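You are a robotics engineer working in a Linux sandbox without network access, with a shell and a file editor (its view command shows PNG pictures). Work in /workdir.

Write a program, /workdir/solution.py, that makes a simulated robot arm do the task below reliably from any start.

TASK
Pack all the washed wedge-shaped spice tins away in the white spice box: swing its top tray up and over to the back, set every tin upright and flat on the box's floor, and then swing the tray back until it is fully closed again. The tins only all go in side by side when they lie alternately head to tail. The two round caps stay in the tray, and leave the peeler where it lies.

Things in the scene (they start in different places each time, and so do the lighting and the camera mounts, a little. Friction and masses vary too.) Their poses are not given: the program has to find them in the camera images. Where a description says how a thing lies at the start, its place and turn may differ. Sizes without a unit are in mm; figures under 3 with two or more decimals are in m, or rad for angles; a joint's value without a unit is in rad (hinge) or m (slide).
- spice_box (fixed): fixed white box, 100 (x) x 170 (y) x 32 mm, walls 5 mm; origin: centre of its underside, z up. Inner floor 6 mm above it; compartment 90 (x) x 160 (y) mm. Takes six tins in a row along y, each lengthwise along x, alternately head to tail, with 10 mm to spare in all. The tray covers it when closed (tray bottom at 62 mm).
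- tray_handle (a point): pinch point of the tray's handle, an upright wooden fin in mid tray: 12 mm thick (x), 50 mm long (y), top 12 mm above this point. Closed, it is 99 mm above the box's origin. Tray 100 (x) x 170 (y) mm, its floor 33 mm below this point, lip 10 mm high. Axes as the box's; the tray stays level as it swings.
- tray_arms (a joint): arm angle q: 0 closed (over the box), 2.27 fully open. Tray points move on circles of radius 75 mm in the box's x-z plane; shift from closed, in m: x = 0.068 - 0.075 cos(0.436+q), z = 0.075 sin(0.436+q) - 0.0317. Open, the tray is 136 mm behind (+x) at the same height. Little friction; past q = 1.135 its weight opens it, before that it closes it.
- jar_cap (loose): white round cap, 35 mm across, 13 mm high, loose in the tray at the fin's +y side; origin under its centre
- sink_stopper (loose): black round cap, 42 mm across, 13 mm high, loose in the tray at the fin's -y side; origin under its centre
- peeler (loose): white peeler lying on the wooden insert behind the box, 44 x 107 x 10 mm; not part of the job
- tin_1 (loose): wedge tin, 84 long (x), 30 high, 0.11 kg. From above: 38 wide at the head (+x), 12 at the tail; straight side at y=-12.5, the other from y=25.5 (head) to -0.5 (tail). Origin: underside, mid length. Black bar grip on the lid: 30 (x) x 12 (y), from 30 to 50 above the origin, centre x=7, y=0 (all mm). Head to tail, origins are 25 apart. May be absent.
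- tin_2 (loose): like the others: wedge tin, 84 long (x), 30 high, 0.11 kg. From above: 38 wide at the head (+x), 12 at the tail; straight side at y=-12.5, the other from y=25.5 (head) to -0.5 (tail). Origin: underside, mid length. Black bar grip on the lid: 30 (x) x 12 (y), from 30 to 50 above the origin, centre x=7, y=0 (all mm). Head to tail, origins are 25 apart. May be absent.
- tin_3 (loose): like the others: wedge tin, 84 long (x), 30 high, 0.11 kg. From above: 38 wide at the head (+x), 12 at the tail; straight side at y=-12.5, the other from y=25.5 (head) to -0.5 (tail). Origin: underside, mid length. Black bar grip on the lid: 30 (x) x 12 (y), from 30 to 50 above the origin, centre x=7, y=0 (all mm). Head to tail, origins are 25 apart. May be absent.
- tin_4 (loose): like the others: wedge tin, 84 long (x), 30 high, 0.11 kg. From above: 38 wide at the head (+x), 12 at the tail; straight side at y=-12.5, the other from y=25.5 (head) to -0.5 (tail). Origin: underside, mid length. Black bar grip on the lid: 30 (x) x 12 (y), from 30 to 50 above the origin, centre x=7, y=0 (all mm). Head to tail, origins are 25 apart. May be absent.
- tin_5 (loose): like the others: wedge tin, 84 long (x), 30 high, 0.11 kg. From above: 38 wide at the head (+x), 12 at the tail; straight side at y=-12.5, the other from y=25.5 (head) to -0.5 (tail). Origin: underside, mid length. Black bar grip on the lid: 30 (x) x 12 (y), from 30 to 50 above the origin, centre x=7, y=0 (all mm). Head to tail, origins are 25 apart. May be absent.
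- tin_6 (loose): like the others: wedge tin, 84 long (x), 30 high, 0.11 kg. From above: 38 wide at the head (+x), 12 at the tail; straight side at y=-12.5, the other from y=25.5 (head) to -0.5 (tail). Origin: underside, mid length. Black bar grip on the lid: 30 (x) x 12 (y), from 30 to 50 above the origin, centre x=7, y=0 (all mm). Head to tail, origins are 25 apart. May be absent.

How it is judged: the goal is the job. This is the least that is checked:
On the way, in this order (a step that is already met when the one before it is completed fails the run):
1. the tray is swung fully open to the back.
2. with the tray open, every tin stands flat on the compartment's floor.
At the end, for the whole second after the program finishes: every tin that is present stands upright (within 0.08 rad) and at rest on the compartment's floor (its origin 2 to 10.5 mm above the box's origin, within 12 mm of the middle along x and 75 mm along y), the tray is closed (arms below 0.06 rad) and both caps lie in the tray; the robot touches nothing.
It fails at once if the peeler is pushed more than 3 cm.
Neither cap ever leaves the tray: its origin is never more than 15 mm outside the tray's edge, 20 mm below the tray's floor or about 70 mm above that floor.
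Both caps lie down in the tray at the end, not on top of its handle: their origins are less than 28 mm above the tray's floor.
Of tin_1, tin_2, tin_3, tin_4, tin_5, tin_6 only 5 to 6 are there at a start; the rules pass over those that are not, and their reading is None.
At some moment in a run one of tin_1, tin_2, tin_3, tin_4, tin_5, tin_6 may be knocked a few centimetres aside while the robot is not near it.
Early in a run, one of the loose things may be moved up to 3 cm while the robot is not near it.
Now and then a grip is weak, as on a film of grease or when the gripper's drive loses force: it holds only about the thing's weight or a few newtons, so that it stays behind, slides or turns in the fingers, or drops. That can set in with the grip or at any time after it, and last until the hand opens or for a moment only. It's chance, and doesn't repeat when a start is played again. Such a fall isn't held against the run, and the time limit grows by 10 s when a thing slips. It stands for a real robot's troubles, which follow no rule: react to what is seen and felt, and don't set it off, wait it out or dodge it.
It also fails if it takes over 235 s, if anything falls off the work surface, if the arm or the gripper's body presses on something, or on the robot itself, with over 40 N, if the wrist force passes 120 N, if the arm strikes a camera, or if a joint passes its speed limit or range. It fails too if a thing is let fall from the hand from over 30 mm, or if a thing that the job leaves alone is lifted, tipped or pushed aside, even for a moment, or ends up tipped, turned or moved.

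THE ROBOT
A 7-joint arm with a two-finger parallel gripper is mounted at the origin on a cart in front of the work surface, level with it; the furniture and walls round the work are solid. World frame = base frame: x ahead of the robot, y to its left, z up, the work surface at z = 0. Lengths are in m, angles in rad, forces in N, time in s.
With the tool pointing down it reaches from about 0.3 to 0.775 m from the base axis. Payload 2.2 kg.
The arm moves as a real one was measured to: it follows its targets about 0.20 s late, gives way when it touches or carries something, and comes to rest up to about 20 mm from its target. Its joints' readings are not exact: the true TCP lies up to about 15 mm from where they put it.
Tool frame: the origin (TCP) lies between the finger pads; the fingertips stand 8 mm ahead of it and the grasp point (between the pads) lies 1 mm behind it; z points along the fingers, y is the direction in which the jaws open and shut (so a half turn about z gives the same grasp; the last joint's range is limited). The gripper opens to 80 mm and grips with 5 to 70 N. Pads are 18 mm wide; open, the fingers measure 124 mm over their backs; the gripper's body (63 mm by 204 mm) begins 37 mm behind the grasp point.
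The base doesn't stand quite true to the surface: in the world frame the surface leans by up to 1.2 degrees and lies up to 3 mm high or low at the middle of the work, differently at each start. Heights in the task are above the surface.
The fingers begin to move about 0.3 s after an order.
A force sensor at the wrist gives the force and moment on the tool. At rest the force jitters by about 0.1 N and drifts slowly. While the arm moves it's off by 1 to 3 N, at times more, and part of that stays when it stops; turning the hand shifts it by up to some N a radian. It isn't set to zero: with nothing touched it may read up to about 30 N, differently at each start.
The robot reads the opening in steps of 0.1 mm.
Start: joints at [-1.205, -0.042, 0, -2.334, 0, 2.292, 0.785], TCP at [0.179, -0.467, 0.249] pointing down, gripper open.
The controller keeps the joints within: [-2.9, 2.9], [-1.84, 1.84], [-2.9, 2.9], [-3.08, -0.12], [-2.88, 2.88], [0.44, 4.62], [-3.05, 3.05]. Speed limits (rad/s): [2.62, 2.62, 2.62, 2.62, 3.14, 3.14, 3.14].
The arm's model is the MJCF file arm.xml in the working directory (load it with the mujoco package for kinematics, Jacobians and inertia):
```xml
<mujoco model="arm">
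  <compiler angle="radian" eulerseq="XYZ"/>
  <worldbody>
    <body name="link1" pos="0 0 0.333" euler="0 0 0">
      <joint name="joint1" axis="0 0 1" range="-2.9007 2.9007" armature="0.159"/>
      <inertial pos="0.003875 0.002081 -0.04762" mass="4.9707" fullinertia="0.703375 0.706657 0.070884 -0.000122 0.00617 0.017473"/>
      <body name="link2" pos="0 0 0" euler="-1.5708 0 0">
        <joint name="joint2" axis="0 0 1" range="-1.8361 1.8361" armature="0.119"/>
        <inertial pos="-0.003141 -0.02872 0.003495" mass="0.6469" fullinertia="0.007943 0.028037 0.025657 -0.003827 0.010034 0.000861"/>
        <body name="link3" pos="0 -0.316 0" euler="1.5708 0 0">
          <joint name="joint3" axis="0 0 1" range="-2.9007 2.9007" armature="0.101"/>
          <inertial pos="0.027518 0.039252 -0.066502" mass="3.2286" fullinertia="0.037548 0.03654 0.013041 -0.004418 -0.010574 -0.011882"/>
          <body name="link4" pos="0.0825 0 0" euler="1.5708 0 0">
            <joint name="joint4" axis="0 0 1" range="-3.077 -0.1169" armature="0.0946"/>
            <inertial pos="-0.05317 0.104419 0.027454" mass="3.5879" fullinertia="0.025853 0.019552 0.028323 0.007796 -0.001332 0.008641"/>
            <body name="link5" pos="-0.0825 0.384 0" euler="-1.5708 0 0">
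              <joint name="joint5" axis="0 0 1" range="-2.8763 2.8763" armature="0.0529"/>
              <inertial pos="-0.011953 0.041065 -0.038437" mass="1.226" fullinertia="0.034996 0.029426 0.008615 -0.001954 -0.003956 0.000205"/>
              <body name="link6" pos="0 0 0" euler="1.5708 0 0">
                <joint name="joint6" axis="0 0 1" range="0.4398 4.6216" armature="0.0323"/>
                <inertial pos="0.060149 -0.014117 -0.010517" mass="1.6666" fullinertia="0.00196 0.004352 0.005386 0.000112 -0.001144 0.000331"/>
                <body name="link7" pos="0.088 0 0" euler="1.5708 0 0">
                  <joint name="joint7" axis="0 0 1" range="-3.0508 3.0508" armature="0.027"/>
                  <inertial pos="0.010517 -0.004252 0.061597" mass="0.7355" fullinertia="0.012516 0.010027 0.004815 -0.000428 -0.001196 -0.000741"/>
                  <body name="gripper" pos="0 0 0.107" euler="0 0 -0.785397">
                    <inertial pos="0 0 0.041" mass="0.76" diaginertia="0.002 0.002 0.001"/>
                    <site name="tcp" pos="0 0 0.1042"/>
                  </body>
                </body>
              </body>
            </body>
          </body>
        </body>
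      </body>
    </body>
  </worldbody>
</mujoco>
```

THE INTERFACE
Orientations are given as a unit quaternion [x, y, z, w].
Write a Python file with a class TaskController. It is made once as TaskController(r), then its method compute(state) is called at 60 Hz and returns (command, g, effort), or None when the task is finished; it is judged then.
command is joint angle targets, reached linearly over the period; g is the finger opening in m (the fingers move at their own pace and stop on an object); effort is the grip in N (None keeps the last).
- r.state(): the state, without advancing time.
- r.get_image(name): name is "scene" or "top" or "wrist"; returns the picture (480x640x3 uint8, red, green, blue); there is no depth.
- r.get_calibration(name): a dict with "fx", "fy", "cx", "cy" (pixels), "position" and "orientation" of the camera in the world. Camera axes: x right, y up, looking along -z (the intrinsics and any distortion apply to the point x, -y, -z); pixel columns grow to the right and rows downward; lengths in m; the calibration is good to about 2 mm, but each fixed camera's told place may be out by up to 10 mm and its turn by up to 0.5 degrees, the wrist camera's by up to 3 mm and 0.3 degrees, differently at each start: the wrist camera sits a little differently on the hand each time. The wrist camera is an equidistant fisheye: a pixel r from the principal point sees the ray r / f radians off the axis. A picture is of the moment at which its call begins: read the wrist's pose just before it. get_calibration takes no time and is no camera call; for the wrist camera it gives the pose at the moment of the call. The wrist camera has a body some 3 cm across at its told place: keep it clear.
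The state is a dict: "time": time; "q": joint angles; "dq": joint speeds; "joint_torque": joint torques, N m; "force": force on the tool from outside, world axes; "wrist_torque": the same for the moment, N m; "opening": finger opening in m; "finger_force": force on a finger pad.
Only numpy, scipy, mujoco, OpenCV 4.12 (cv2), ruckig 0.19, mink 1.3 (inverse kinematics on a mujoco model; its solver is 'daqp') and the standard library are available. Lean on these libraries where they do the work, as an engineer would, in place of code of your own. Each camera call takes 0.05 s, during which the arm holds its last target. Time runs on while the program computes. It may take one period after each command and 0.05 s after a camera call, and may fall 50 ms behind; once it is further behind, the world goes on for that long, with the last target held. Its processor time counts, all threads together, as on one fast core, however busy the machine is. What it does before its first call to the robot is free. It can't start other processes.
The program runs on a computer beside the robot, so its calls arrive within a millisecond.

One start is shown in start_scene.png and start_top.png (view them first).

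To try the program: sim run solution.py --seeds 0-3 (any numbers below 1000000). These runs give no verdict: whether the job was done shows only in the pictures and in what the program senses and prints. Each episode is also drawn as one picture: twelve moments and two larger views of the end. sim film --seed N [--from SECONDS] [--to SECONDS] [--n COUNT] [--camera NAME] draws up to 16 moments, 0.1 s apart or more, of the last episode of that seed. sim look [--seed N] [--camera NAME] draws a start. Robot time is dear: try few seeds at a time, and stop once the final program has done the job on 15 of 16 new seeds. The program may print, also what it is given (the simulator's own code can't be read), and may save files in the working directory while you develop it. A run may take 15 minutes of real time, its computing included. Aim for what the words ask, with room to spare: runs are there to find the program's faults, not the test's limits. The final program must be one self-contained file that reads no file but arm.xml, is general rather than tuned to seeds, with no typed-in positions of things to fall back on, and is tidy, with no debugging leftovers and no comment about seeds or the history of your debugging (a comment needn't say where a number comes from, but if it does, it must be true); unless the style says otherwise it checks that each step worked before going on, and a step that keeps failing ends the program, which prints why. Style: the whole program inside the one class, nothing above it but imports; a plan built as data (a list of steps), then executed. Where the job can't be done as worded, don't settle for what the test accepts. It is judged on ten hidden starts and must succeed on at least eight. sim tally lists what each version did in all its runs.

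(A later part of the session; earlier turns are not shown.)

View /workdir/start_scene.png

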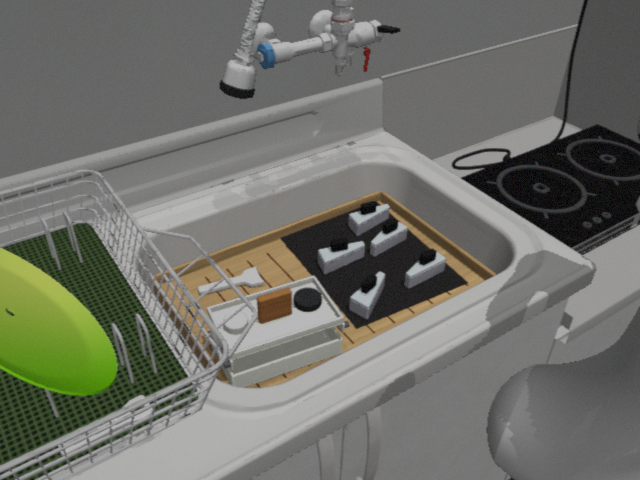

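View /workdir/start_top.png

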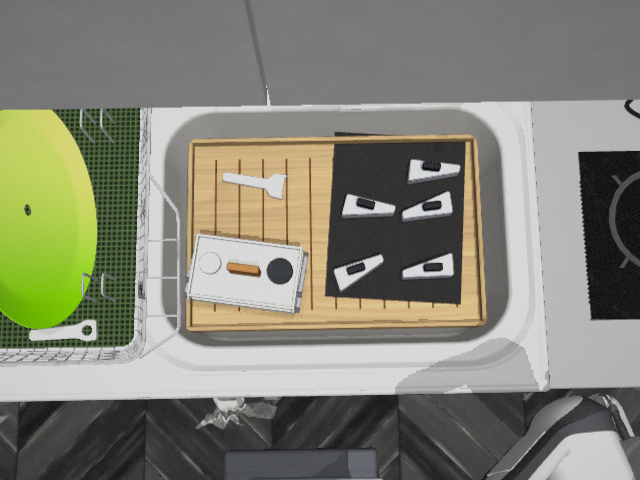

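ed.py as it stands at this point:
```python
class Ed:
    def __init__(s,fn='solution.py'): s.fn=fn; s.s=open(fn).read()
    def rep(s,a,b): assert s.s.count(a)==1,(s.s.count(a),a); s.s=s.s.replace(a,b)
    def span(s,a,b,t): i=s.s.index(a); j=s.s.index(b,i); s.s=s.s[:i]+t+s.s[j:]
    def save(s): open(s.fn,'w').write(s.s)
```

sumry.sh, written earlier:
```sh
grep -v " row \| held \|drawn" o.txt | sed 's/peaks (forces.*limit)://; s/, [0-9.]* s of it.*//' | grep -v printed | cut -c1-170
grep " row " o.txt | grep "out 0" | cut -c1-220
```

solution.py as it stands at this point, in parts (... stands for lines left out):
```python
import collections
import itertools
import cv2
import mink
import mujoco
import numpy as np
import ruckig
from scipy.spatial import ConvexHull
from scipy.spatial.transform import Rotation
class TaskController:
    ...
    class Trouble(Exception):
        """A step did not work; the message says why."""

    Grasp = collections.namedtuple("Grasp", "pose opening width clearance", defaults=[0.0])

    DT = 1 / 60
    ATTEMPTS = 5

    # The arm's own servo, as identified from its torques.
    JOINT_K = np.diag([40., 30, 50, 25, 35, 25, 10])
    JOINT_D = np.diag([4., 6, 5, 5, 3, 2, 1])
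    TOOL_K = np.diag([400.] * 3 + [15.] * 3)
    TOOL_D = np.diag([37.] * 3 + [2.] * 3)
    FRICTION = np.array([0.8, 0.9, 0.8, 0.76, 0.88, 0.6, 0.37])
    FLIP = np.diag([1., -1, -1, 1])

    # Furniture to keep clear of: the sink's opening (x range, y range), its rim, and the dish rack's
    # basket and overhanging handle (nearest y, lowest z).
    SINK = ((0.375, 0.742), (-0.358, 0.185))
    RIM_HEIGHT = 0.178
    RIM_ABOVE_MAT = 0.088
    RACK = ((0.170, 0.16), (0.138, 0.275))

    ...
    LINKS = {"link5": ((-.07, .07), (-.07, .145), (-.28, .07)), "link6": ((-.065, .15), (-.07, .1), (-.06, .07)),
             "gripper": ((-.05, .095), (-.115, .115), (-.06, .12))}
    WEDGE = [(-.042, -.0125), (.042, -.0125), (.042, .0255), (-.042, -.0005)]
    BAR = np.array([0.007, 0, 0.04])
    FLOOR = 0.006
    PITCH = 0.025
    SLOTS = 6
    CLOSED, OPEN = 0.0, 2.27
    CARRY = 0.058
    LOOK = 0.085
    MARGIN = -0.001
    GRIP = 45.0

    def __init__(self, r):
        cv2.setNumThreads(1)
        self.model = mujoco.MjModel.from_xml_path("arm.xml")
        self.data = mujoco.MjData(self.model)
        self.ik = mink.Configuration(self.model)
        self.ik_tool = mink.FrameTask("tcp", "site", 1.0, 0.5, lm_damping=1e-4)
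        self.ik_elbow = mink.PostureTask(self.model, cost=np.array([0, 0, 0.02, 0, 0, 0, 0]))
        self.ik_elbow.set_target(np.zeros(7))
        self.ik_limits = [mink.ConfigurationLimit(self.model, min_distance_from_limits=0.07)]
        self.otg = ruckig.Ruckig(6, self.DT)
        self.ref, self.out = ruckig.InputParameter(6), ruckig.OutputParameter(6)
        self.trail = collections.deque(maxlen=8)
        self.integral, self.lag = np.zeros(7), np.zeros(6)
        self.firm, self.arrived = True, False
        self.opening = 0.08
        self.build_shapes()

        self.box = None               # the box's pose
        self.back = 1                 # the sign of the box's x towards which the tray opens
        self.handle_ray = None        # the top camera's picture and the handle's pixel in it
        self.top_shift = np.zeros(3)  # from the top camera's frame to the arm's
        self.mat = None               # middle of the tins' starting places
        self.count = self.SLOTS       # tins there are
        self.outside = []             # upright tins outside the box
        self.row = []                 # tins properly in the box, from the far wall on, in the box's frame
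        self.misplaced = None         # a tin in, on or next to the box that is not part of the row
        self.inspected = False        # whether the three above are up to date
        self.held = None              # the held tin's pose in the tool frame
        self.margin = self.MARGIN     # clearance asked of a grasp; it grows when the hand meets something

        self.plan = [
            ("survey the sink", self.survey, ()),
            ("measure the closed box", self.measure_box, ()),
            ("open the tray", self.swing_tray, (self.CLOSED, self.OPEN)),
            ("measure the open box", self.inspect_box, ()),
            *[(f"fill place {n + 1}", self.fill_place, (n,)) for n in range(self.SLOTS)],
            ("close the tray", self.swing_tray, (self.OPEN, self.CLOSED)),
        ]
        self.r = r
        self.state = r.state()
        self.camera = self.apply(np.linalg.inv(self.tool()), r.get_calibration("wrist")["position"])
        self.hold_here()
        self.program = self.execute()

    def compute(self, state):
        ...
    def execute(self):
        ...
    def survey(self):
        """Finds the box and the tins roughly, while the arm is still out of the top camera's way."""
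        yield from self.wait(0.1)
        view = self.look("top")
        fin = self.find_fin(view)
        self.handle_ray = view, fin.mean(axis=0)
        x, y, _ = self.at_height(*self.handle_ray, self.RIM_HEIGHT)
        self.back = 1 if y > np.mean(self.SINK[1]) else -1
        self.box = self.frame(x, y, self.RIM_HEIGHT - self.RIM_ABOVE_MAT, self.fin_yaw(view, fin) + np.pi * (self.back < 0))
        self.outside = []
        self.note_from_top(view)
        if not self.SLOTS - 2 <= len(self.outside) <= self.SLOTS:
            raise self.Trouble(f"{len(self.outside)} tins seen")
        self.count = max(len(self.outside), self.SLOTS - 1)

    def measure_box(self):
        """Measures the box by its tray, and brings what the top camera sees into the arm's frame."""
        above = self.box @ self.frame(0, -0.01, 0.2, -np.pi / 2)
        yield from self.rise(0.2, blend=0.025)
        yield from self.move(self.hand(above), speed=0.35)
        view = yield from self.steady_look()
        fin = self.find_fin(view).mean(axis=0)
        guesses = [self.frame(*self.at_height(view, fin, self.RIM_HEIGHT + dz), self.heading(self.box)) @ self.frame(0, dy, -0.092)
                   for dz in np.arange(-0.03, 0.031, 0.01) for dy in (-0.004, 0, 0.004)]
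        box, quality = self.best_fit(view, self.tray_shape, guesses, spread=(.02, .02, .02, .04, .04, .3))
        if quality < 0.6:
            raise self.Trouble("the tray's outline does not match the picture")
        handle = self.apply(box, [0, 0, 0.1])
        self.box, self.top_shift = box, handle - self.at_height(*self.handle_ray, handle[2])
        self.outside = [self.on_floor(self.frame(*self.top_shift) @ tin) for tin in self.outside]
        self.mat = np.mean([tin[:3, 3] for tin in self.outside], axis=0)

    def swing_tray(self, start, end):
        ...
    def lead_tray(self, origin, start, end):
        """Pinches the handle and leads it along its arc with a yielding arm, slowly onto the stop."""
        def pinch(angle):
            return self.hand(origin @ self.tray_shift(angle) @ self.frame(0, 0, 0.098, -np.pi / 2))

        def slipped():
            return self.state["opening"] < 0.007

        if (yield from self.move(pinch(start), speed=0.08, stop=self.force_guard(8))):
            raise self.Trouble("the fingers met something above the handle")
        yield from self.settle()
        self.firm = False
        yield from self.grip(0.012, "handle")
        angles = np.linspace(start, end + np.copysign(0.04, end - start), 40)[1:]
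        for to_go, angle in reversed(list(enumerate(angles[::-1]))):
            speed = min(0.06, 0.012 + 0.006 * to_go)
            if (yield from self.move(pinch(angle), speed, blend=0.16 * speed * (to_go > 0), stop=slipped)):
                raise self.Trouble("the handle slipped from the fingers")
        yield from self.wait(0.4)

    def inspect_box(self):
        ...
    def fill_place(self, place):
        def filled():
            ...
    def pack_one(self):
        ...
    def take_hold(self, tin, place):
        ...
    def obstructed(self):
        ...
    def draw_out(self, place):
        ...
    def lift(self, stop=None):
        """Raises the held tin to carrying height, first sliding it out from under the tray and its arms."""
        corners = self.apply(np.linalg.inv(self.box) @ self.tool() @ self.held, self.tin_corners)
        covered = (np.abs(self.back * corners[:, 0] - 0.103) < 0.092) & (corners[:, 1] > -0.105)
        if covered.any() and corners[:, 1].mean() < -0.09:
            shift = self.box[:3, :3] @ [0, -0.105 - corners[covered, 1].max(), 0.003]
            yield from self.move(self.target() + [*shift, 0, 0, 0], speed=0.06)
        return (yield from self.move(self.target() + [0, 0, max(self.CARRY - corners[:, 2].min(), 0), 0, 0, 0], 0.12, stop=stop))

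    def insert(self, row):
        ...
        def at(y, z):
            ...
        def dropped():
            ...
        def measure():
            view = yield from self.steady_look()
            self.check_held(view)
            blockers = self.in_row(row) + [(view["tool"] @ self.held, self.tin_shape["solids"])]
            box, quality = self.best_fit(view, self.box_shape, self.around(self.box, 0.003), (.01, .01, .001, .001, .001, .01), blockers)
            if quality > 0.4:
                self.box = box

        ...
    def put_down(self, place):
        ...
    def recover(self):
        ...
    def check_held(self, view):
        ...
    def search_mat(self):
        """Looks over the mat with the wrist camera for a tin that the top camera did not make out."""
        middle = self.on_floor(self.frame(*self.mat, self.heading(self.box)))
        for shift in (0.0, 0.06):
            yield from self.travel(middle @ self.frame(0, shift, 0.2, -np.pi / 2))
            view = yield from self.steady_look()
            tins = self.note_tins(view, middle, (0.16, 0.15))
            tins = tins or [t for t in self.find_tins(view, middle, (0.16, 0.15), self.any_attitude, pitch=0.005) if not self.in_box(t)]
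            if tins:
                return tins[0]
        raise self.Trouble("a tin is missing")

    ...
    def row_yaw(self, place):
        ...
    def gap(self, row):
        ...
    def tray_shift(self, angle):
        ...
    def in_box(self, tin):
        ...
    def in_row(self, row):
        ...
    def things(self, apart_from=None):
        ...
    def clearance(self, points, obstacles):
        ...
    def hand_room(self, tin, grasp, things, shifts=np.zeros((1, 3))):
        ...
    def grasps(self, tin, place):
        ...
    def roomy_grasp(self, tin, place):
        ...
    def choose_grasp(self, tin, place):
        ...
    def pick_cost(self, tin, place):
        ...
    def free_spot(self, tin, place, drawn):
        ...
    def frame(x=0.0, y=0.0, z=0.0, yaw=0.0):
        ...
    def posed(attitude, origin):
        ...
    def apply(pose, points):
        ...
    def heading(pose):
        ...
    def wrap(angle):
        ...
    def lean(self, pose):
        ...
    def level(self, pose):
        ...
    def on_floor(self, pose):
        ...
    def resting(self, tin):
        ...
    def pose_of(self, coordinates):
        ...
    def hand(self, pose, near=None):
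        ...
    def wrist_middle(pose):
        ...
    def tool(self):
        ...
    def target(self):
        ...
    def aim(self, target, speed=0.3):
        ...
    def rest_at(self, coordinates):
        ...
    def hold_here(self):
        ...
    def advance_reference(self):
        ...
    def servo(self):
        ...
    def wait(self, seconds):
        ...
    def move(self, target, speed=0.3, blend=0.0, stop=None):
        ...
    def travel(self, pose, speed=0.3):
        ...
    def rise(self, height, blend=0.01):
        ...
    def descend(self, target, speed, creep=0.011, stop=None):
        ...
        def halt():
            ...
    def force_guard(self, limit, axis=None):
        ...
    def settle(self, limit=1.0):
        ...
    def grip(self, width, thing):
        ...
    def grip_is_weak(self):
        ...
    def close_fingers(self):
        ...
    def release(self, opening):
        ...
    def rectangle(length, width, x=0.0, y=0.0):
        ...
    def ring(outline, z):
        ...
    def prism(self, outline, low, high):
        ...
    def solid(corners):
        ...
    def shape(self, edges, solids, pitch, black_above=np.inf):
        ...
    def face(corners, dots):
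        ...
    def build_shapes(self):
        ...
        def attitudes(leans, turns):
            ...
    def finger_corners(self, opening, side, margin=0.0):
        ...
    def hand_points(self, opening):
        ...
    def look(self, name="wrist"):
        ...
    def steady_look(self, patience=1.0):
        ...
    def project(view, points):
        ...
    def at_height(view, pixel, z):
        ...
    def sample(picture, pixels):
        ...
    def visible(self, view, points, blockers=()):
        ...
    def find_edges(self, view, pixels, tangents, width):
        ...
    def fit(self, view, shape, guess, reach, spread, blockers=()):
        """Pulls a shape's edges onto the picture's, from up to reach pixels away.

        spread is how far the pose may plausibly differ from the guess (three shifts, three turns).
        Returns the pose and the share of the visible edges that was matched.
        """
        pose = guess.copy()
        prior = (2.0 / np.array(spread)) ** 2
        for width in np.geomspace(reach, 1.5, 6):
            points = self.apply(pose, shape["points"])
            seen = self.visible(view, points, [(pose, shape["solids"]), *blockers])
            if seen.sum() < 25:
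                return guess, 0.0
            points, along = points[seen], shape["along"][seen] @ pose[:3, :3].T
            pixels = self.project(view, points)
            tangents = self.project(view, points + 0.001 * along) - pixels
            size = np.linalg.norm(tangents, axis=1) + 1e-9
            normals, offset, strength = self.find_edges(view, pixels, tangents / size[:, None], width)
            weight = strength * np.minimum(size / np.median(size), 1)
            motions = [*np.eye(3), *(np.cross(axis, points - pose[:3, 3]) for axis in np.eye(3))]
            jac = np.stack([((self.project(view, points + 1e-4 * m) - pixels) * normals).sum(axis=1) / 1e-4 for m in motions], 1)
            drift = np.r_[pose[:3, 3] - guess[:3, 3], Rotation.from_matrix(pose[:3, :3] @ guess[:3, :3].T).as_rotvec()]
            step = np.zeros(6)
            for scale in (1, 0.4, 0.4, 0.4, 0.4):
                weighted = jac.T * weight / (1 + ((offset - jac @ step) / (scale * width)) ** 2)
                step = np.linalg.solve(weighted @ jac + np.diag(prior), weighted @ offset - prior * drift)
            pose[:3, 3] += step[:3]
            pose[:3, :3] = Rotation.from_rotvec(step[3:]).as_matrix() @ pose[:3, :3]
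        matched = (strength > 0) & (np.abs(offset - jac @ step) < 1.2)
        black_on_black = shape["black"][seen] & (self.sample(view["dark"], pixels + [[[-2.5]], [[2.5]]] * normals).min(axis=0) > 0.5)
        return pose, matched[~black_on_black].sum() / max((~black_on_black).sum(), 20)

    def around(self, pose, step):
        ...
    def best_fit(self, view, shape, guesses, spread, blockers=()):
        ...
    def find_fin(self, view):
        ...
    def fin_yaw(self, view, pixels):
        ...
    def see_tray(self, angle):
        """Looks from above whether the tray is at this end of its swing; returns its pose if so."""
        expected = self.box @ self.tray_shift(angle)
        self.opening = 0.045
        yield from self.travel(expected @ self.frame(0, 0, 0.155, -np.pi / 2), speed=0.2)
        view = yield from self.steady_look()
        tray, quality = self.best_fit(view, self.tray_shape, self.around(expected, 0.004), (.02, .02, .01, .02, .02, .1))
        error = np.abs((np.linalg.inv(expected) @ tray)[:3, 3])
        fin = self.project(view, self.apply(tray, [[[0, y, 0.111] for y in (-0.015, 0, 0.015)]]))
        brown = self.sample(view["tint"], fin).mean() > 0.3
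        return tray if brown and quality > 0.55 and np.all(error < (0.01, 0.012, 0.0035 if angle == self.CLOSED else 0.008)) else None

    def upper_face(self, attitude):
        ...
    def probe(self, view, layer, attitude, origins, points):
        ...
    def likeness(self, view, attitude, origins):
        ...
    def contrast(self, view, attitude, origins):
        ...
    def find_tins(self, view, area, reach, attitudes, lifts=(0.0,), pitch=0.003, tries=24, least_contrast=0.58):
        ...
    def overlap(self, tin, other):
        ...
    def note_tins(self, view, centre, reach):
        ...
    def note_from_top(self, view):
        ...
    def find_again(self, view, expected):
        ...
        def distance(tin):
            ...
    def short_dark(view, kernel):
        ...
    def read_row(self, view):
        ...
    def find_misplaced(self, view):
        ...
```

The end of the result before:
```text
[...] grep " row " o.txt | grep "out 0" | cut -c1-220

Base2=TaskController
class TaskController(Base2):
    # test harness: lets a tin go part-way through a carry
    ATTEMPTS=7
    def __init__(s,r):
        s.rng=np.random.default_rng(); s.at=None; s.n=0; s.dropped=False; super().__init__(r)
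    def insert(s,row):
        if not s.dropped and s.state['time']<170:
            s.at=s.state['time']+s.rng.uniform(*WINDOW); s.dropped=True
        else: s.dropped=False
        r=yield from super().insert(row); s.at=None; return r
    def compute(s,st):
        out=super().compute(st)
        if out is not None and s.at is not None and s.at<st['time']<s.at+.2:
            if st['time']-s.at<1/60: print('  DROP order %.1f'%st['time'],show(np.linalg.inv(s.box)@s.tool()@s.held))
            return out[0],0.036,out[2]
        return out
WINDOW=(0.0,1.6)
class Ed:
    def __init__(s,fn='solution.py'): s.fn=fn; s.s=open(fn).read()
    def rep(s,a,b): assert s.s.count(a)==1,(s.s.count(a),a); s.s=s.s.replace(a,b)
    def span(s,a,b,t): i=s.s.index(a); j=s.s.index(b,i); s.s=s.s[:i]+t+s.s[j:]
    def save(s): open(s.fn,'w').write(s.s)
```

```bash
cd /workdir; cat > e.py <<'EOF'
from ed import Ed
e=Ed()
e.rep("""    # The arm's own servo, as identified from its torques.
""","""    # A model of the arm's own servo: stiffness and damping in the joints and at the tool, and dry friction.
""")
e.rep("""    FLIP = np.diag([1., -1, -1, 1])

""","""
    FLIP = np.diag([1., -1, -1, 1])  # a half turn about x

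""")
e.span("    WEDGE = [","    def __init__","""    # A tin's outline and the middle of its bar; the box's floor, row and tray.
    WEDGE = [(-.042, -.0125), (.042, -.0125), (.042, .0255), (-.042, -.0005)]
    BAR = np.array([0.007, 0, 0.04])
    FLOOR = 0.006
    PITCH = 0.025
    SLOTS = 6
    CLOSED, OPEN = 0.0, 2.27

    CARRY = 0.058    # height of a carried tin above the box's origin
    LOOK = 0.085     # distance above a grasp from which a tin is looked for
    MARGIN = -0.001  # clearance asked of the hand's outline, which is drawn on the large side
    GRIP = 45.0      # N

""")
e.rep("""        for to_go, angle in reversed(list(enumerate(angles[::-1]))):
""","""        for to_go, angle in zip(range(len(angles) - 1, -1, -1), angles):
""")
e.rep("""        self.box = self.frame(x, y, self.RIM_HEIGHT - self.RIM_ABOVE_MAT, self.fin_yaw(view, fin) + np.pi * (self.back < 0))
""","""        yaw = self.fin_yaw(view, fin) + np.pi * (self.back < 0)
        self.box = self.frame(x, y, self.RIM_HEIGHT - self.RIM_ABOVE_MAT, yaw)
""")
e.rep("""        guesses = [self.frame(*self.at_height(view, fin, self.RIM_HEIGHT + dz), self.heading(self.box)) @ self.frame(0, dy, -0.092)
                   for dz in np.arange(-0.03, 0.031, 0.01) for dy in (-0.004, 0, 0.004)]
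""","""        handles = [self.at_height(view, fin, self.RIM_HEIGHT + dz) for dz in np.arange(-0.03, 0.031, 0.01)]
        guesses = [self.frame(*handle, self.heading(self.box)) @ self.frame(0, dy, -0.092)
                   for handle in handles for dy in (-0.004, 0, 0.004)]
""")
e.rep("""        return (yield from self.move(self.target() + [0, 0, max(self.CARRY - corners[:, 2].min(), 0), 0, 0, 0], 0.12, stop=stop))
""","""        height = max(self.CARRY - corners[:, 2].min(), 0)
        return (yield from self.move(self.target() + [0, 0, height, 0, 0, 0], speed=0.12, stop=stop))
""")
e.rep("""            box, quality = self.best_fit(view, self.box_shape, self.around(self.box, 0.003), (.01, .01, .001, .001, .001, .01), blockers)
""","""            spread = (.01, .01, .001, .001, .001, .01)
            box, quality = self.best_fit(view, self.box_shape, self.around(self.box, 0.003), spread, blockers)
""")
e.rep("""            tins = self.note_tins(view, middle, (0.16, 0.15))
            tins = tins or [t for t in self.find_tins(view, middle, (0.16, 0.15), self.any_attitude, pitch=0.005) if not self.in_box(t)]
""","""            tins = self.note_tins(view, middle, reach) or [
                tin for tin in self.find_tins(view, middle, reach, self.any_attitude, pitch=0.005) if not self.in_box(tin)]
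""")
e.rep("""        middle = self.on_floor(self.frame(*self.mat, self.heading(self.box)))
""","""        middle, reach = self.on_floor(self.frame(*self.mat, self.heading(self.box))), (0.16, 0.15)
""")
e.rep("""        return tray if brown and quality > 0.55 and np.all(error < (0.01, 0.012, 0.0035 if angle == self.CLOSED else 0.008)) else None
""","""        in_place = np.all(error < (0.01, 0.012, 0.0035 if angle == self.CLOSED else 0.008))
        return tray if brown and in_place and quality > 0.55 else None
""")
e.rep("""        black_on_black = shape["black"][seen] & (self.sample(view["dark"], pixels + [[[-2.5]], [[2.5]]] * normals).min(axis=0) > 0.5)
""","""        both_dark = self.sample(view["dark"], pixels + [[[-2.5]], [[2.5]]] * normals).min(axis=0) > 0.5
        black_on_black = shape["black"][seen] & both_dark
""")
e.save()
EOF
python e.py; awk 'length>128{print FILENAME": "FNR": "length}' solution.py; python -c "import solution"; cat solution.py wrap.py > w.py; sim run w.py --seeds 25 > o.txt; bash sumry.sh; cat o.txt | cut -c1-200 | head -60
```

```text
solution.py: 838: 132
solution.py: 978: 129
solution.py: 1051: 133
solution.py: 1163: 129
seed 25: ran (163.92 s
   {'wrist_N': 9.49, 'joint_speed': 0.51}
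    112.5 s, fill place 5: the tin met something on its way down
    Done: 6 tins packed and the tray closed
    saved d/run037_69876.pkl
1 run
    152.8 row [[-3.4, 69.5, 6.1, 1.0], [-2.9, 44.3, 5.9, -0.0], [-2.8, 17.9, 6.0, -0.6], [-0.5, -5.9, 6.0, -0.2], [1.6, -33.0, 5.7, -0.1], [-1.5, -63.3, 5.8, 0.1]] out 0 mis None box [486.6, -222.7, 90.8, 172.4, -0.5, 2.
seed 25: ran (163.92 s, 5.31 s of it while the program computed)
  peaks (forces smoothed over 0.04 s; joint_speed as a share of its limit): {'wrist_N': 9.49, 'joint_speed': 0.51}
  printed:
    14.1 row [] out 6 mis None box [486.6, -222.7, 90.9, 172.5, -0.6, 2.1]
      19.9 held [-1.0, 8.8, -46.3, -90.1, 0.1, -0.5] clear 8.6 h 0.0460 w 0.030 q3 0.00 q7 0.68 at [ 0.54 -0.06  0.13  0.04 -0.03  0.02] out 5
    28.1 row [[0.6, -8.0, 5.7, -0.1]] out 5 mis None box [486.8, -222.6, 91.0, 172.6, -0.5, 2.2]
      34.1 held [-1.2, -5.0, -46.2, 90.1, -0.7, 0.7] clear 19.9 h 0.0460 w 0.030 q3 -0.00 q7 1.04 at [ 0.46 -0.04  0.13 -0.28 -0.04  0.01] out 4
    44.8 row [[-2.5, 17.5, 6.0, -0.5], [-2.3, -7.7, 6.0, 0.4]] out 4 mis None box [486.8, -222.6, 91.1, 172.6, -0.5, 2.2]
      50.5 held [-5.8, 1.0, -51.3, 0.1, -0.6, -0.3] clear 0.5 h 0.0505 w 0.012 q3 0.00 q7 -0.19 at [ 0.68  0.03  0.14  1.06 -0.04  0.01] out 3
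      59.3 held [1.4, 8.4, -46.5, -90.3, -0.2, 1.2] clear 7.9 h 0.0460 w 0.030 q3 -0.00 q7 -1.77 at [ 0.66  0.02  0.13  2.62 -0.04  0.01] out 3
    69.9 row [[-3.5, 45.5, 5.9, -0.0], [-2.9, 20.2, 6.1, 1.6], [-0.5, -4.3, 5.8, -0.3]] out 3 mis None box [486.5, -222.7, 90.8, 172.5, -0.5, 2.2]
      75.2 held [-0.2, -6.1, -45.8, 90.5, 0.6, 0.5] clear 6.6 h 0.0460 w 0.030 q3 0.00 q7 -2.05 at [ 0.65 -0.09  0.13  2.74 -0.04  0.01] out 2
    85.5 row [[-3.4, 69.5, 6.0, 1.2], [-2.8, 43.2, 5.9, 1.7], [-2.8, 18.0, 6.0, -0.6], [-0.2, -7.1, 5.6, -0.4]] out 2 mis None box [486.3, -222.7, 90.6, 172.4, -0.5, 2.2]
      90.7 held [-17.6, 1.7, -43.3, -1.2, 13.8, -0.5] clear 24.4 h 0.0460 w 0.012 q3 0.00 q7 -0.86 at [ 0.59  0.05  0.13  1.43  0.21 -0.02] out 1
      98.7 held [1.1, 8.4, -46.5, -90.3, -0.1, 1.2] clear 7.8 h 0.0460 w 0.030 q3 -0.00 q7 -2.13 at [ 0.6   0.02  0.13  3.   -0.04  0.01] out 1
    112.5 row [[1.5, 69.4, 6.0, 0.4], [2.0, 42.9, 5.9, 1.7], [3.4, 18.3, 5.8, -1.4], [4.2, -6.8, 5.8, 0.5]] out 2 mis None box [491.1, -223.3, 91.2, 172.7, -0.5, 2.2]
    112.5 s, fill place 5: the tin met something on its way down
      117.5 held [0.8, 8.5, -46.4, -90.3, -0.3, -0.4] clear 14.7 h 0.0460 w 0.030 q3 0.00 q7 -0.76 at [ 0.51 -0.09  0.14  1.44 -0.04  0.01] out 1
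    126.4 row [[-3.1, 69.6, 6.0, 0.8], [-2.4, 43.1, 5.9, 1.8], [-2.4, 18.1, 6.0, -0.6], [0.2, -7.1, 5.6, -0.2], [2.0, -32.9, 5.7, -0.2]] out 1 mis None box [486.9, -222.6, 90.8, 172.5, -0.5, 2.2]
      136.3 held [-3.2, 1.3, -46.7, 179.8, -13.4, -0.0] clear 5.4 h 0.0460 w 0.012 q3 -0.00 q7 -0.67 at [ 0.49  0.06  0.13  1.18  0.19 -0.08] out 0
      144.5 held [-0.3, -6.4, -45.9, 90.4, 1.0, 1.0] clear 22.7 h 0.0460 w 0.030 q3 -0.00 q7 -1.89 at [ 0.49  0.    0.13  2.75 -0.04  0.01] out 0
    152.8 row [[-3.4, 69.5, 6.1, 1.0], [-2.9, 44.3, 5.9, -0.0], [-2.8, 17.9, 6.0, -0.6], [-0.5, -5.9, 6.0, -0.2], [1.6, -33.0, 5.7, -0.1], [-1.5, -63.3, 5.8, 0.1]] out 0 mis None box [486.6, -222.7, 9
    Done: 6 tins packed and the tray closed
    saved d/run037_69876.pkl
seed 25 drawn, picture: /workdir/pics/film_41_25.png
1 run
```

```bash
cd /workdir; cat ov.py; cat > bf.py <<'EOF'
import pickle,sys,glob,numpy as np
for id in sys.argv[1:]:
    log,shots,fits=pickle.load(open(glob.glob('d/run%s*'%id)[0],'rb'))
    by={}
    for i,n,g,p,q in fits:
        if n=='box_shape': by.setdefault(i,[]).append((p,q,g))
    for i,l in by.items():
        p,q,_=l[-1]
        print(id,'%.1f'%shots[i]['t'],(p[:3,3]*1000).round(1),'q %.2f'%q,'| alts',sorted({(round(a[0,3]*1000),round(a[1,3]*1000),round(b,2)) for a,b,_ in l[:-1]},key=lambda x:-x[2])[:5])
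EOF
python bf.py 037 | sed 's/np.float64//g'
```

View /workdir/pics/film_41_25.png

```text
from sheet import *
from solution import TaskController as C
c,view=mk(C)
def load(n):
    l,sh,f=pickle.load(open(glob.glob(f'd/run*{n}*.pkl')[0],'rb'))
    for s in sh:
        if s['im'].ndim<3: s['im']=cv2.imdecode(s['im'],1)
    return l,sh,f
if __name__=='__main__':
    l,sh,fits=load(sys.argv[1])
    ims=[]
    for tt in map(float,sys.argv[2:]):
        i=min((i for i in range(len(sh)) if sh[i]['name']==('wrist' if tt>0 else 'top')),key=lambda i:abs(sh[i]['t']-abs(tt)))
        F=[f for f in fits if f[0]==i]; keep=[]
        for f in sorted(F,key=lambda f:-f[4]):
            if all(f[1]!=k[1] or np.linalg.norm(f[3][:3,3]-k[3][:3,3])>.018 for k in keep): keep.append(f)
        print(i,round(sh[i]['t'],1),[(f[1][:3],show(f[3]).tolist(),round(float(f[4]),2)) for f in keep])
        im=draw(c,view(sh[i]),[(getattr(c,f[1]),f[3]) for f in keep],2)[:900,200:1150].copy()
        cv2.putText(im,f"{i} t={sh[i]['t']:.1f}",(5,890),0,.8,(0,255,255),2); ims.append(im)
    while len(ims)%2: ims.append(ims[0]*0)
    cv2.imwrite('a.png',np.vstack([np.hstack(ims[i:i+2]) for i in range(0,len(ims),2)]))
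037 14.0 [ 486.6 -222.7   90.9] q 0.94 | alts [(487, -223, (0.94)), (487, -223, (0.93)), (486, -227, (0.8)), (486, -227, (0.79)), (491, -223, (0.67))]
037 23.6 [ 492.2 -221.4   90.8] q 0.86 | alts [(492, -221, (0.87)), (492, -221, (0.86)), (488, -221, (0.84)), (492, -226, (0.77)), (483, -220, (0.67))]
037 24.4 [ 487.9 -220.5   90.9] q 0.81 | alts [(488, -220, (0.81)), (492, -221, (0.68)), (492, -221, (0.67)), (492, -221, (0.66)), (487, -225, (0.64))]
037 28.0 [ 486.8 -222.6   91. ] q 0.93 | alts [(487, -223, (0.94)), (487, -223, (0.93)), (487, -223, (0.89)), (487, -222, (0.89)), (487, -218, (0.74))]
037 38.0 [ 488.5 -225.    91.6] q 0.74 | alts [(488, -225, (0.73)), (489, -221, (0.72)), (489, -221, (0.71)), (484, -224, (0.61)), (484, -220, (0.53))]
037 38.9 [ 489.4 -220.    91.7] q 0.80 | alts [(489, -220, (0.8)), (489, -225, (0.76)), (488, -230, (0.63)), (491, -220, (0.63)), (492, -225, (0.63))]
037 44.7 [ 486.8 -222.6   91.1] q 0.95 | alts [(487, -223, (0.93)), (487, -223, (0.91)), (487, -218, (0.78)), (491, -223, (0.68)), (491, -223, (0.67))]
037 62.8 [ 488.2 -225.9   91.6] q 0.70 | alts [(488, -226, (0.71)), (488, -226, (0.7)), (489, -221, (0.67)), (489, -221, (0.66)), (483, -225, (0.63))]
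037 63.7 [ 488.5 -225.1   91.9] q 0.74 | alts [(488, -225, (0.72)), (493, -226, (0.69)), (489, -221, (0.68)), (494, -221, (0.61)), (488, -231, (0.61))]
037 69.8 [ 486.5 -222.7   90.8] q 0.92 | alts [(487, -223, (0.93)), (487, -223, (0.91)), (486, -227, (0.8)), (486, -227, (0.79)), (491, -223, (0.7))]
037 78.8 [ 488.9 -220.7   91.3] q 0.73 | alts [(489, -221, (0.72)), (489, -221, (0.71)), (488, -225, (0.68)), (488, -225, (0.67)), (484, -220, (0.62))]
037 79.6 [ 488.5 -224.8   91.8] q 0.74 | alts [(489, -225, (0.74)), (489, -225, (0.73)), (489, -220, (0.72)), (492, -225, (0.66)), (492, -221, (0.54))]
037 85.4 [ 486.3 -222.7   90.6] q 0.85 | alts [(486, -223, (0.87)), (486, -223, (0.86)), (486, -227, (0.77)), (486, -227, (0.76)), (491, -223, (0.61))]
037 102.5 [ 488.7 -221.1   91.2] q 0.75 | alts [(488, -221, (0.73)), (489, -221, (0.73)), (489, -221, (0.72)), (488, -226, (0.7)), (483, -225, (0.64))]
037 103.4 [ 494.1 -221.4   91.3] q 0.66 | alts [(494, -221, (0.68)), (489, -221, (0.67)), (494, -221, (0.66)), (489, -221, (0.66)), (488, -225, (0.52))]
037 112.3 [ 491.1 -223.3   91.2] q 0.66 | alts [(491, -223, (0.67)), (491, -223, (0.65)), (491, -223, (0.64)), (491, -223, (0.56)), (492, -219, (0.53))]
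037 119.9 [ 492.7 -226.3   91.6] q 0.71 | alts [(493, -226, (0.71)), (489, -221, (0.7)), (493, -222, (0.7)), (489, -221, (0.69)), (493, -226, (0.69))]
037 120.8 [ 488.9 -220.8   91.6] q 0.74 | alts [(489, -221, (0.7)), (493, -221, (0.69)), (488, -225, (0.63)), (493, -226, (0.63)), (488, -230, (0.56))]
037 126.2 [ 486.9 -222.6   90.8] q 0.86 | alts [(487, -223, (0.88)), (487, -223, (0.87)), (487, -223, (0.86)), (487, -218, (0.73)), (487, -218, (0.72))]
037 148.0 [ 489.8 -221.2   91.3] q 0.83 | alts [(490, -221, (0.86)), (490, -221, (0.85)), (490, -221, (0.84)), (485, -221, (0.67)), (485, -221, (0.66))]
037 148.8 [ 490.1 -220.5   91.7] q 0.89 | alts [(490, -221, (0.88)), (490, -221, (0.87)), (494, -221, (0.8)), (489, -225, (0.54)), (489, -225, (0.53))]
037 152.6 [ 486.6 -222.7   90.8] q 0.95 | alts [(487, -223, (0.94)), (487, -218, (0.78)), (487, -218, (0.76)), (491, -223, (0.68)), (492, -219, (0.6))]
```

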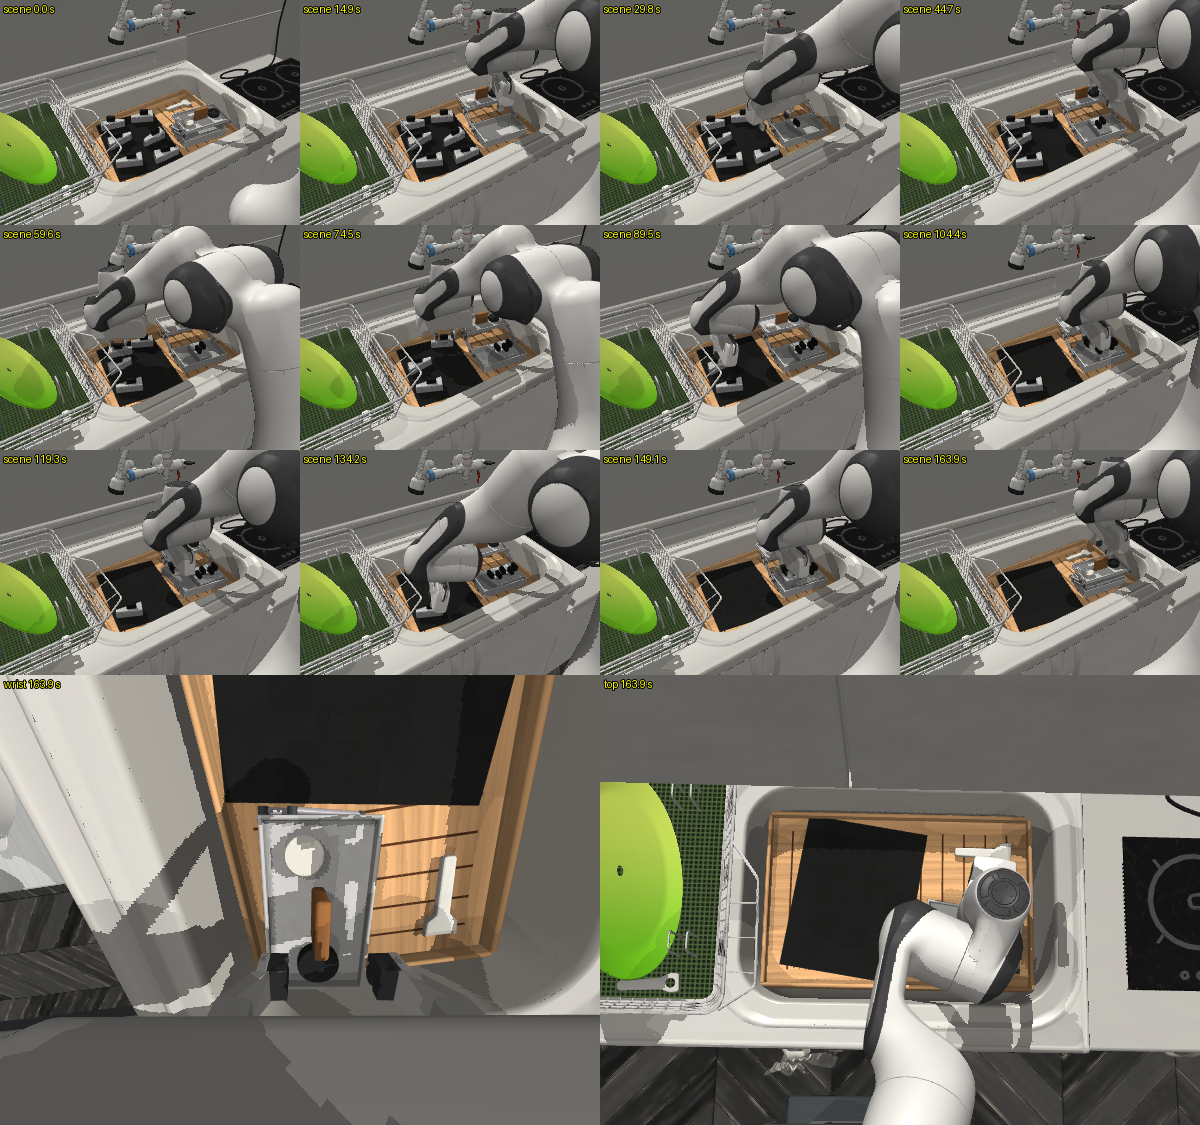

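```bash
cd /workdir; cat sheet.py | head -40; python ov.py 037 23.6 63.7 103.4 119.9; ls d | tail -30
```

View /workdir/a.png

```text
from dev import *
import sys,glob
def load(n): return pickle.load(open(glob.glob(f'd/run*{n}*.pkl')[0],'rb'))
if __name__=='__main__':
    l,sh,fits=load(sys.argv[1])
    idx=[int(a) for a in sys.argv[2:]]
    print([(i,x['name'][0],round(x['t'],1)) for i,x in enumerate(sh)])
    ims=[]
    for i in idx:
        im=sh[i]['im'][...,::-1].copy(); cv2.putText(im,f"{i} t={sh[i]['t']:.1f}",(5,470),0,.6,(0,255,255),2); ims.append(im)
    while len(ims)%3: ims.append(ims[0]*0)
    cv2.imwrite('a.png',np.vstack([np.hstack(ims[i:i+3]) for i in range(0,len(ims),3)]))
10 23.6 [('box', [492.1, -221.4, 90.8, 172.7, -0.6, 2.1], 0.87), ('tin', [488.4, -213.1, 148.1, -7.4, 0.7, -2.2], 0.83)]
30 63.7 [('box', [488.5, -225.1, 91.9, 172.8, -0.5, 2.2], 0.74), ('tin', [493.5, -182.0, 130.4, -7.4, 0.7, -2.3], 0.7)]
49 103.4 [('tin', [494.4, -178.1, 130.1, -7.4, 0.6, -2.4], 0.73), ('box', [494.1, -221.4, 91.2, 172.6, -0.5, 2.2], 0.68)]
57 119.9 [('tin', [497.1, -178.9, 147.2, -7.4, 0.5, -2.3], 0.79), ('box', [492.7, -226.3, 91.5, 172.7, -0.5, 2.2], 0.71)]
run008_53979.pkl
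run009_64551.pkl
run010_55295.pkl
run011_56356.pkl
run012_72176.pkl
run013_42279.pkl
run014_14615.pkl
run015_91679.pkl
run016_64427.pkl
run017_82806.pkl
run018_82885.pkl
run019_68076.pkl
run020_58299.pkl
run021_88143.pkl
run022_96331.pkl
run023_42438.pkl
run024_38165.pkl
run025_22415.pkl
run026_65003.pkl
run027_80927.pkl
run028_30998.pkl
run029_87314.pkl
run030_68132.pkl
run031_06695.pkl
run032_80848.pkl
run033_29495.pkl
run034_23407.pkl
run035_29876.pkl
run036_73874.pkl
run037_69876.pkl
```

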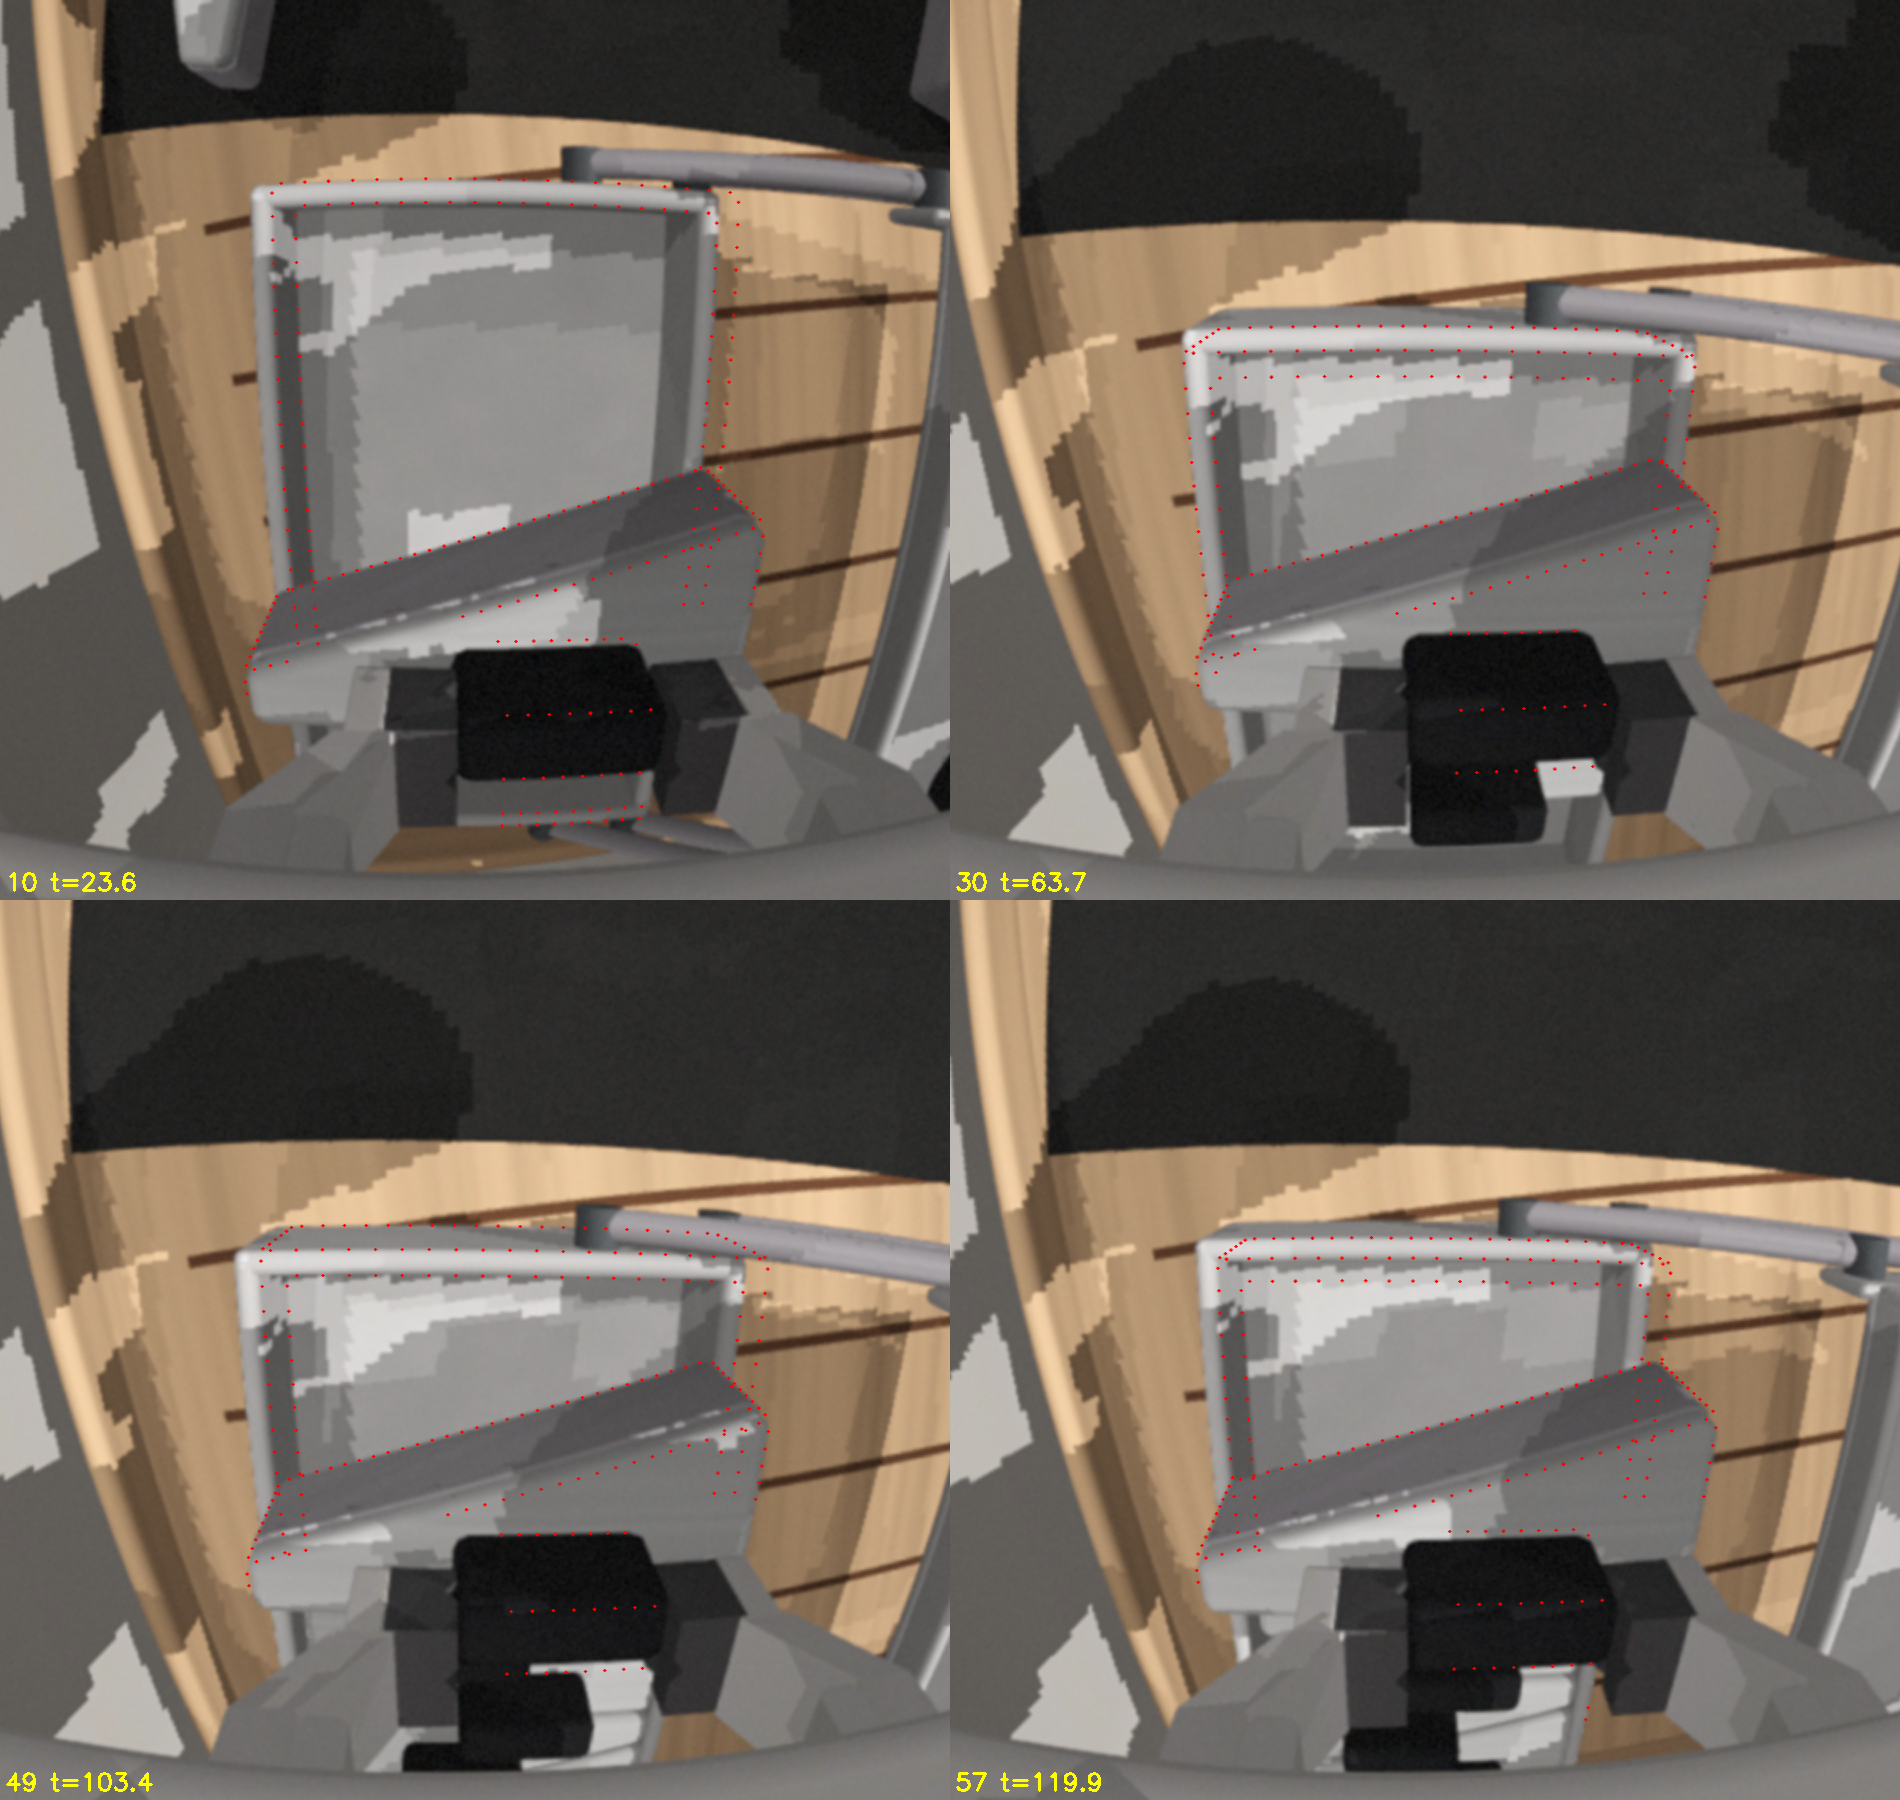

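```bash
cd /workdir; cat dev.py | head -50; cat > bf2.py <<'EOF'
from ov import *
def ringpts(l,w): 
    return np.array([p for z in (0,.032) for a,b in c.ring(c.rectangle(l,w),z) for p in np.linspace(a,b,int(np.linalg.norm(np.subtract(a,b))/.005))])
ins,outs=ringpts(.095,.165),ringpts(.105,.175)
def sil(v,P,bl):
    r=[]
    for pts in (outs,ins):
        w=c.apply(P,pts); w=w[c.visible(v,w,bl)]
        r.append(np.clip((c.sample(v['tint'],c.project(v,w[None]))[0]-.15)/.15,0,1).mean())
    return r[0]-r[1]
for id in sys.argv[1:]:
    try: log,shots,fits=load(id+'_')
    except Exception as e: print(id,e); continue
    by={};tin={}
    for i,n,g,p,q in fits:
        if n=='box_shape': by.setdefault(i,[]).append((p,q,g))
        if n=='tin_shape' and i not in by: tin[i]=p
    old=[];new=[];mo=[];mn=[]
    for i,l in by.items():
        v=view(shots[i]); bl=[(tin[i],c.tin_shape['solids'])] if i in tin else []
        R=[(q,sil(v,p,bl),p[:3,3]*1000) for p,q,_ in l[:-1]]
        for key,res,m in ((lambda r:r[0],old,mo),(lambda r:r[0]+1.5*r[1],new,mn)):
            b=max(R,key=key); alt=[key(r) for r in R if np.linalg.norm((r[2]-b[2])[:2])>3]
            if i in tin: res.append(b[2][:2]); m.append(key(b)-max(alt,default=0))
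    if not old: continue
    f=lambda a:np.abs(np.array(a)-np.median(a,axis=0)).max(axis=0).round(1)
    print(id,len(old),'old dev',f(old),'min margin %.2f'%min(mo),' new dev',f(new),'min margin %.2f'%min(mn))
EOF
python bf2.py $(seq -f %03g 12 37)
```

```text
import pickle,numpy as np,cv2
from scipy.spatial.transform import Rotation
np.set_printoptions(precision=4,suppress=True,linewidth=160)
class Fake:
    sh=dict(c=dict(position=np.array([0.2193,-0.5238,0.3325])))
    def state(s): return dict(q=np.array([-1.205,-0.042,0,-2.334,0,2.292,0.785]),opening=.08,time=0,force=np.zeros(3))
    def get_calibration(s,n): return s.sh['c']
    def get_image(s,n): return s.sh['im']
def mk(C):
    f=Fake(); c=C(f)
    def view(sh):
        f.sh=sh; f.state=lambda:dict(q=sh['q'],opening=sh['op'],time=0); return c.look(sh['name'])
    return c,view
def draw(c,v,items,z=2):
    im=cv2.resize(np.uint8(v['image'])[...,::-1],None,fx=z,fy=z,interpolation=cv2.INTER_CUBIC)
    for sh,P in items:
        p=c.apply(P,sh['points']);s=c.visible(v,p,[(P,sh['solids'])])
        for u in c.project(v,p[s]): cv2.circle(im,tuple(np.int32(((u+.5)*z-.5)*4)),4,(0,0,255),-1,cv2.LINE_AA,2)
    return im
def show(P): return np.r_[P[:3,3]*1000,Rotation.from_matrix(P[:3,:3]).as_euler('ZYX',degrees=True)].round(1)
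Traceback (most recent call last):
  File "/workdir/bf2.py", line 23, in <module>
    b=max(R,key=key); alt=[key(r) for r in R if np.linalg.norm((r[2]-b[2])[:2])>3]
ValueError: max() iterable argument is empty
```

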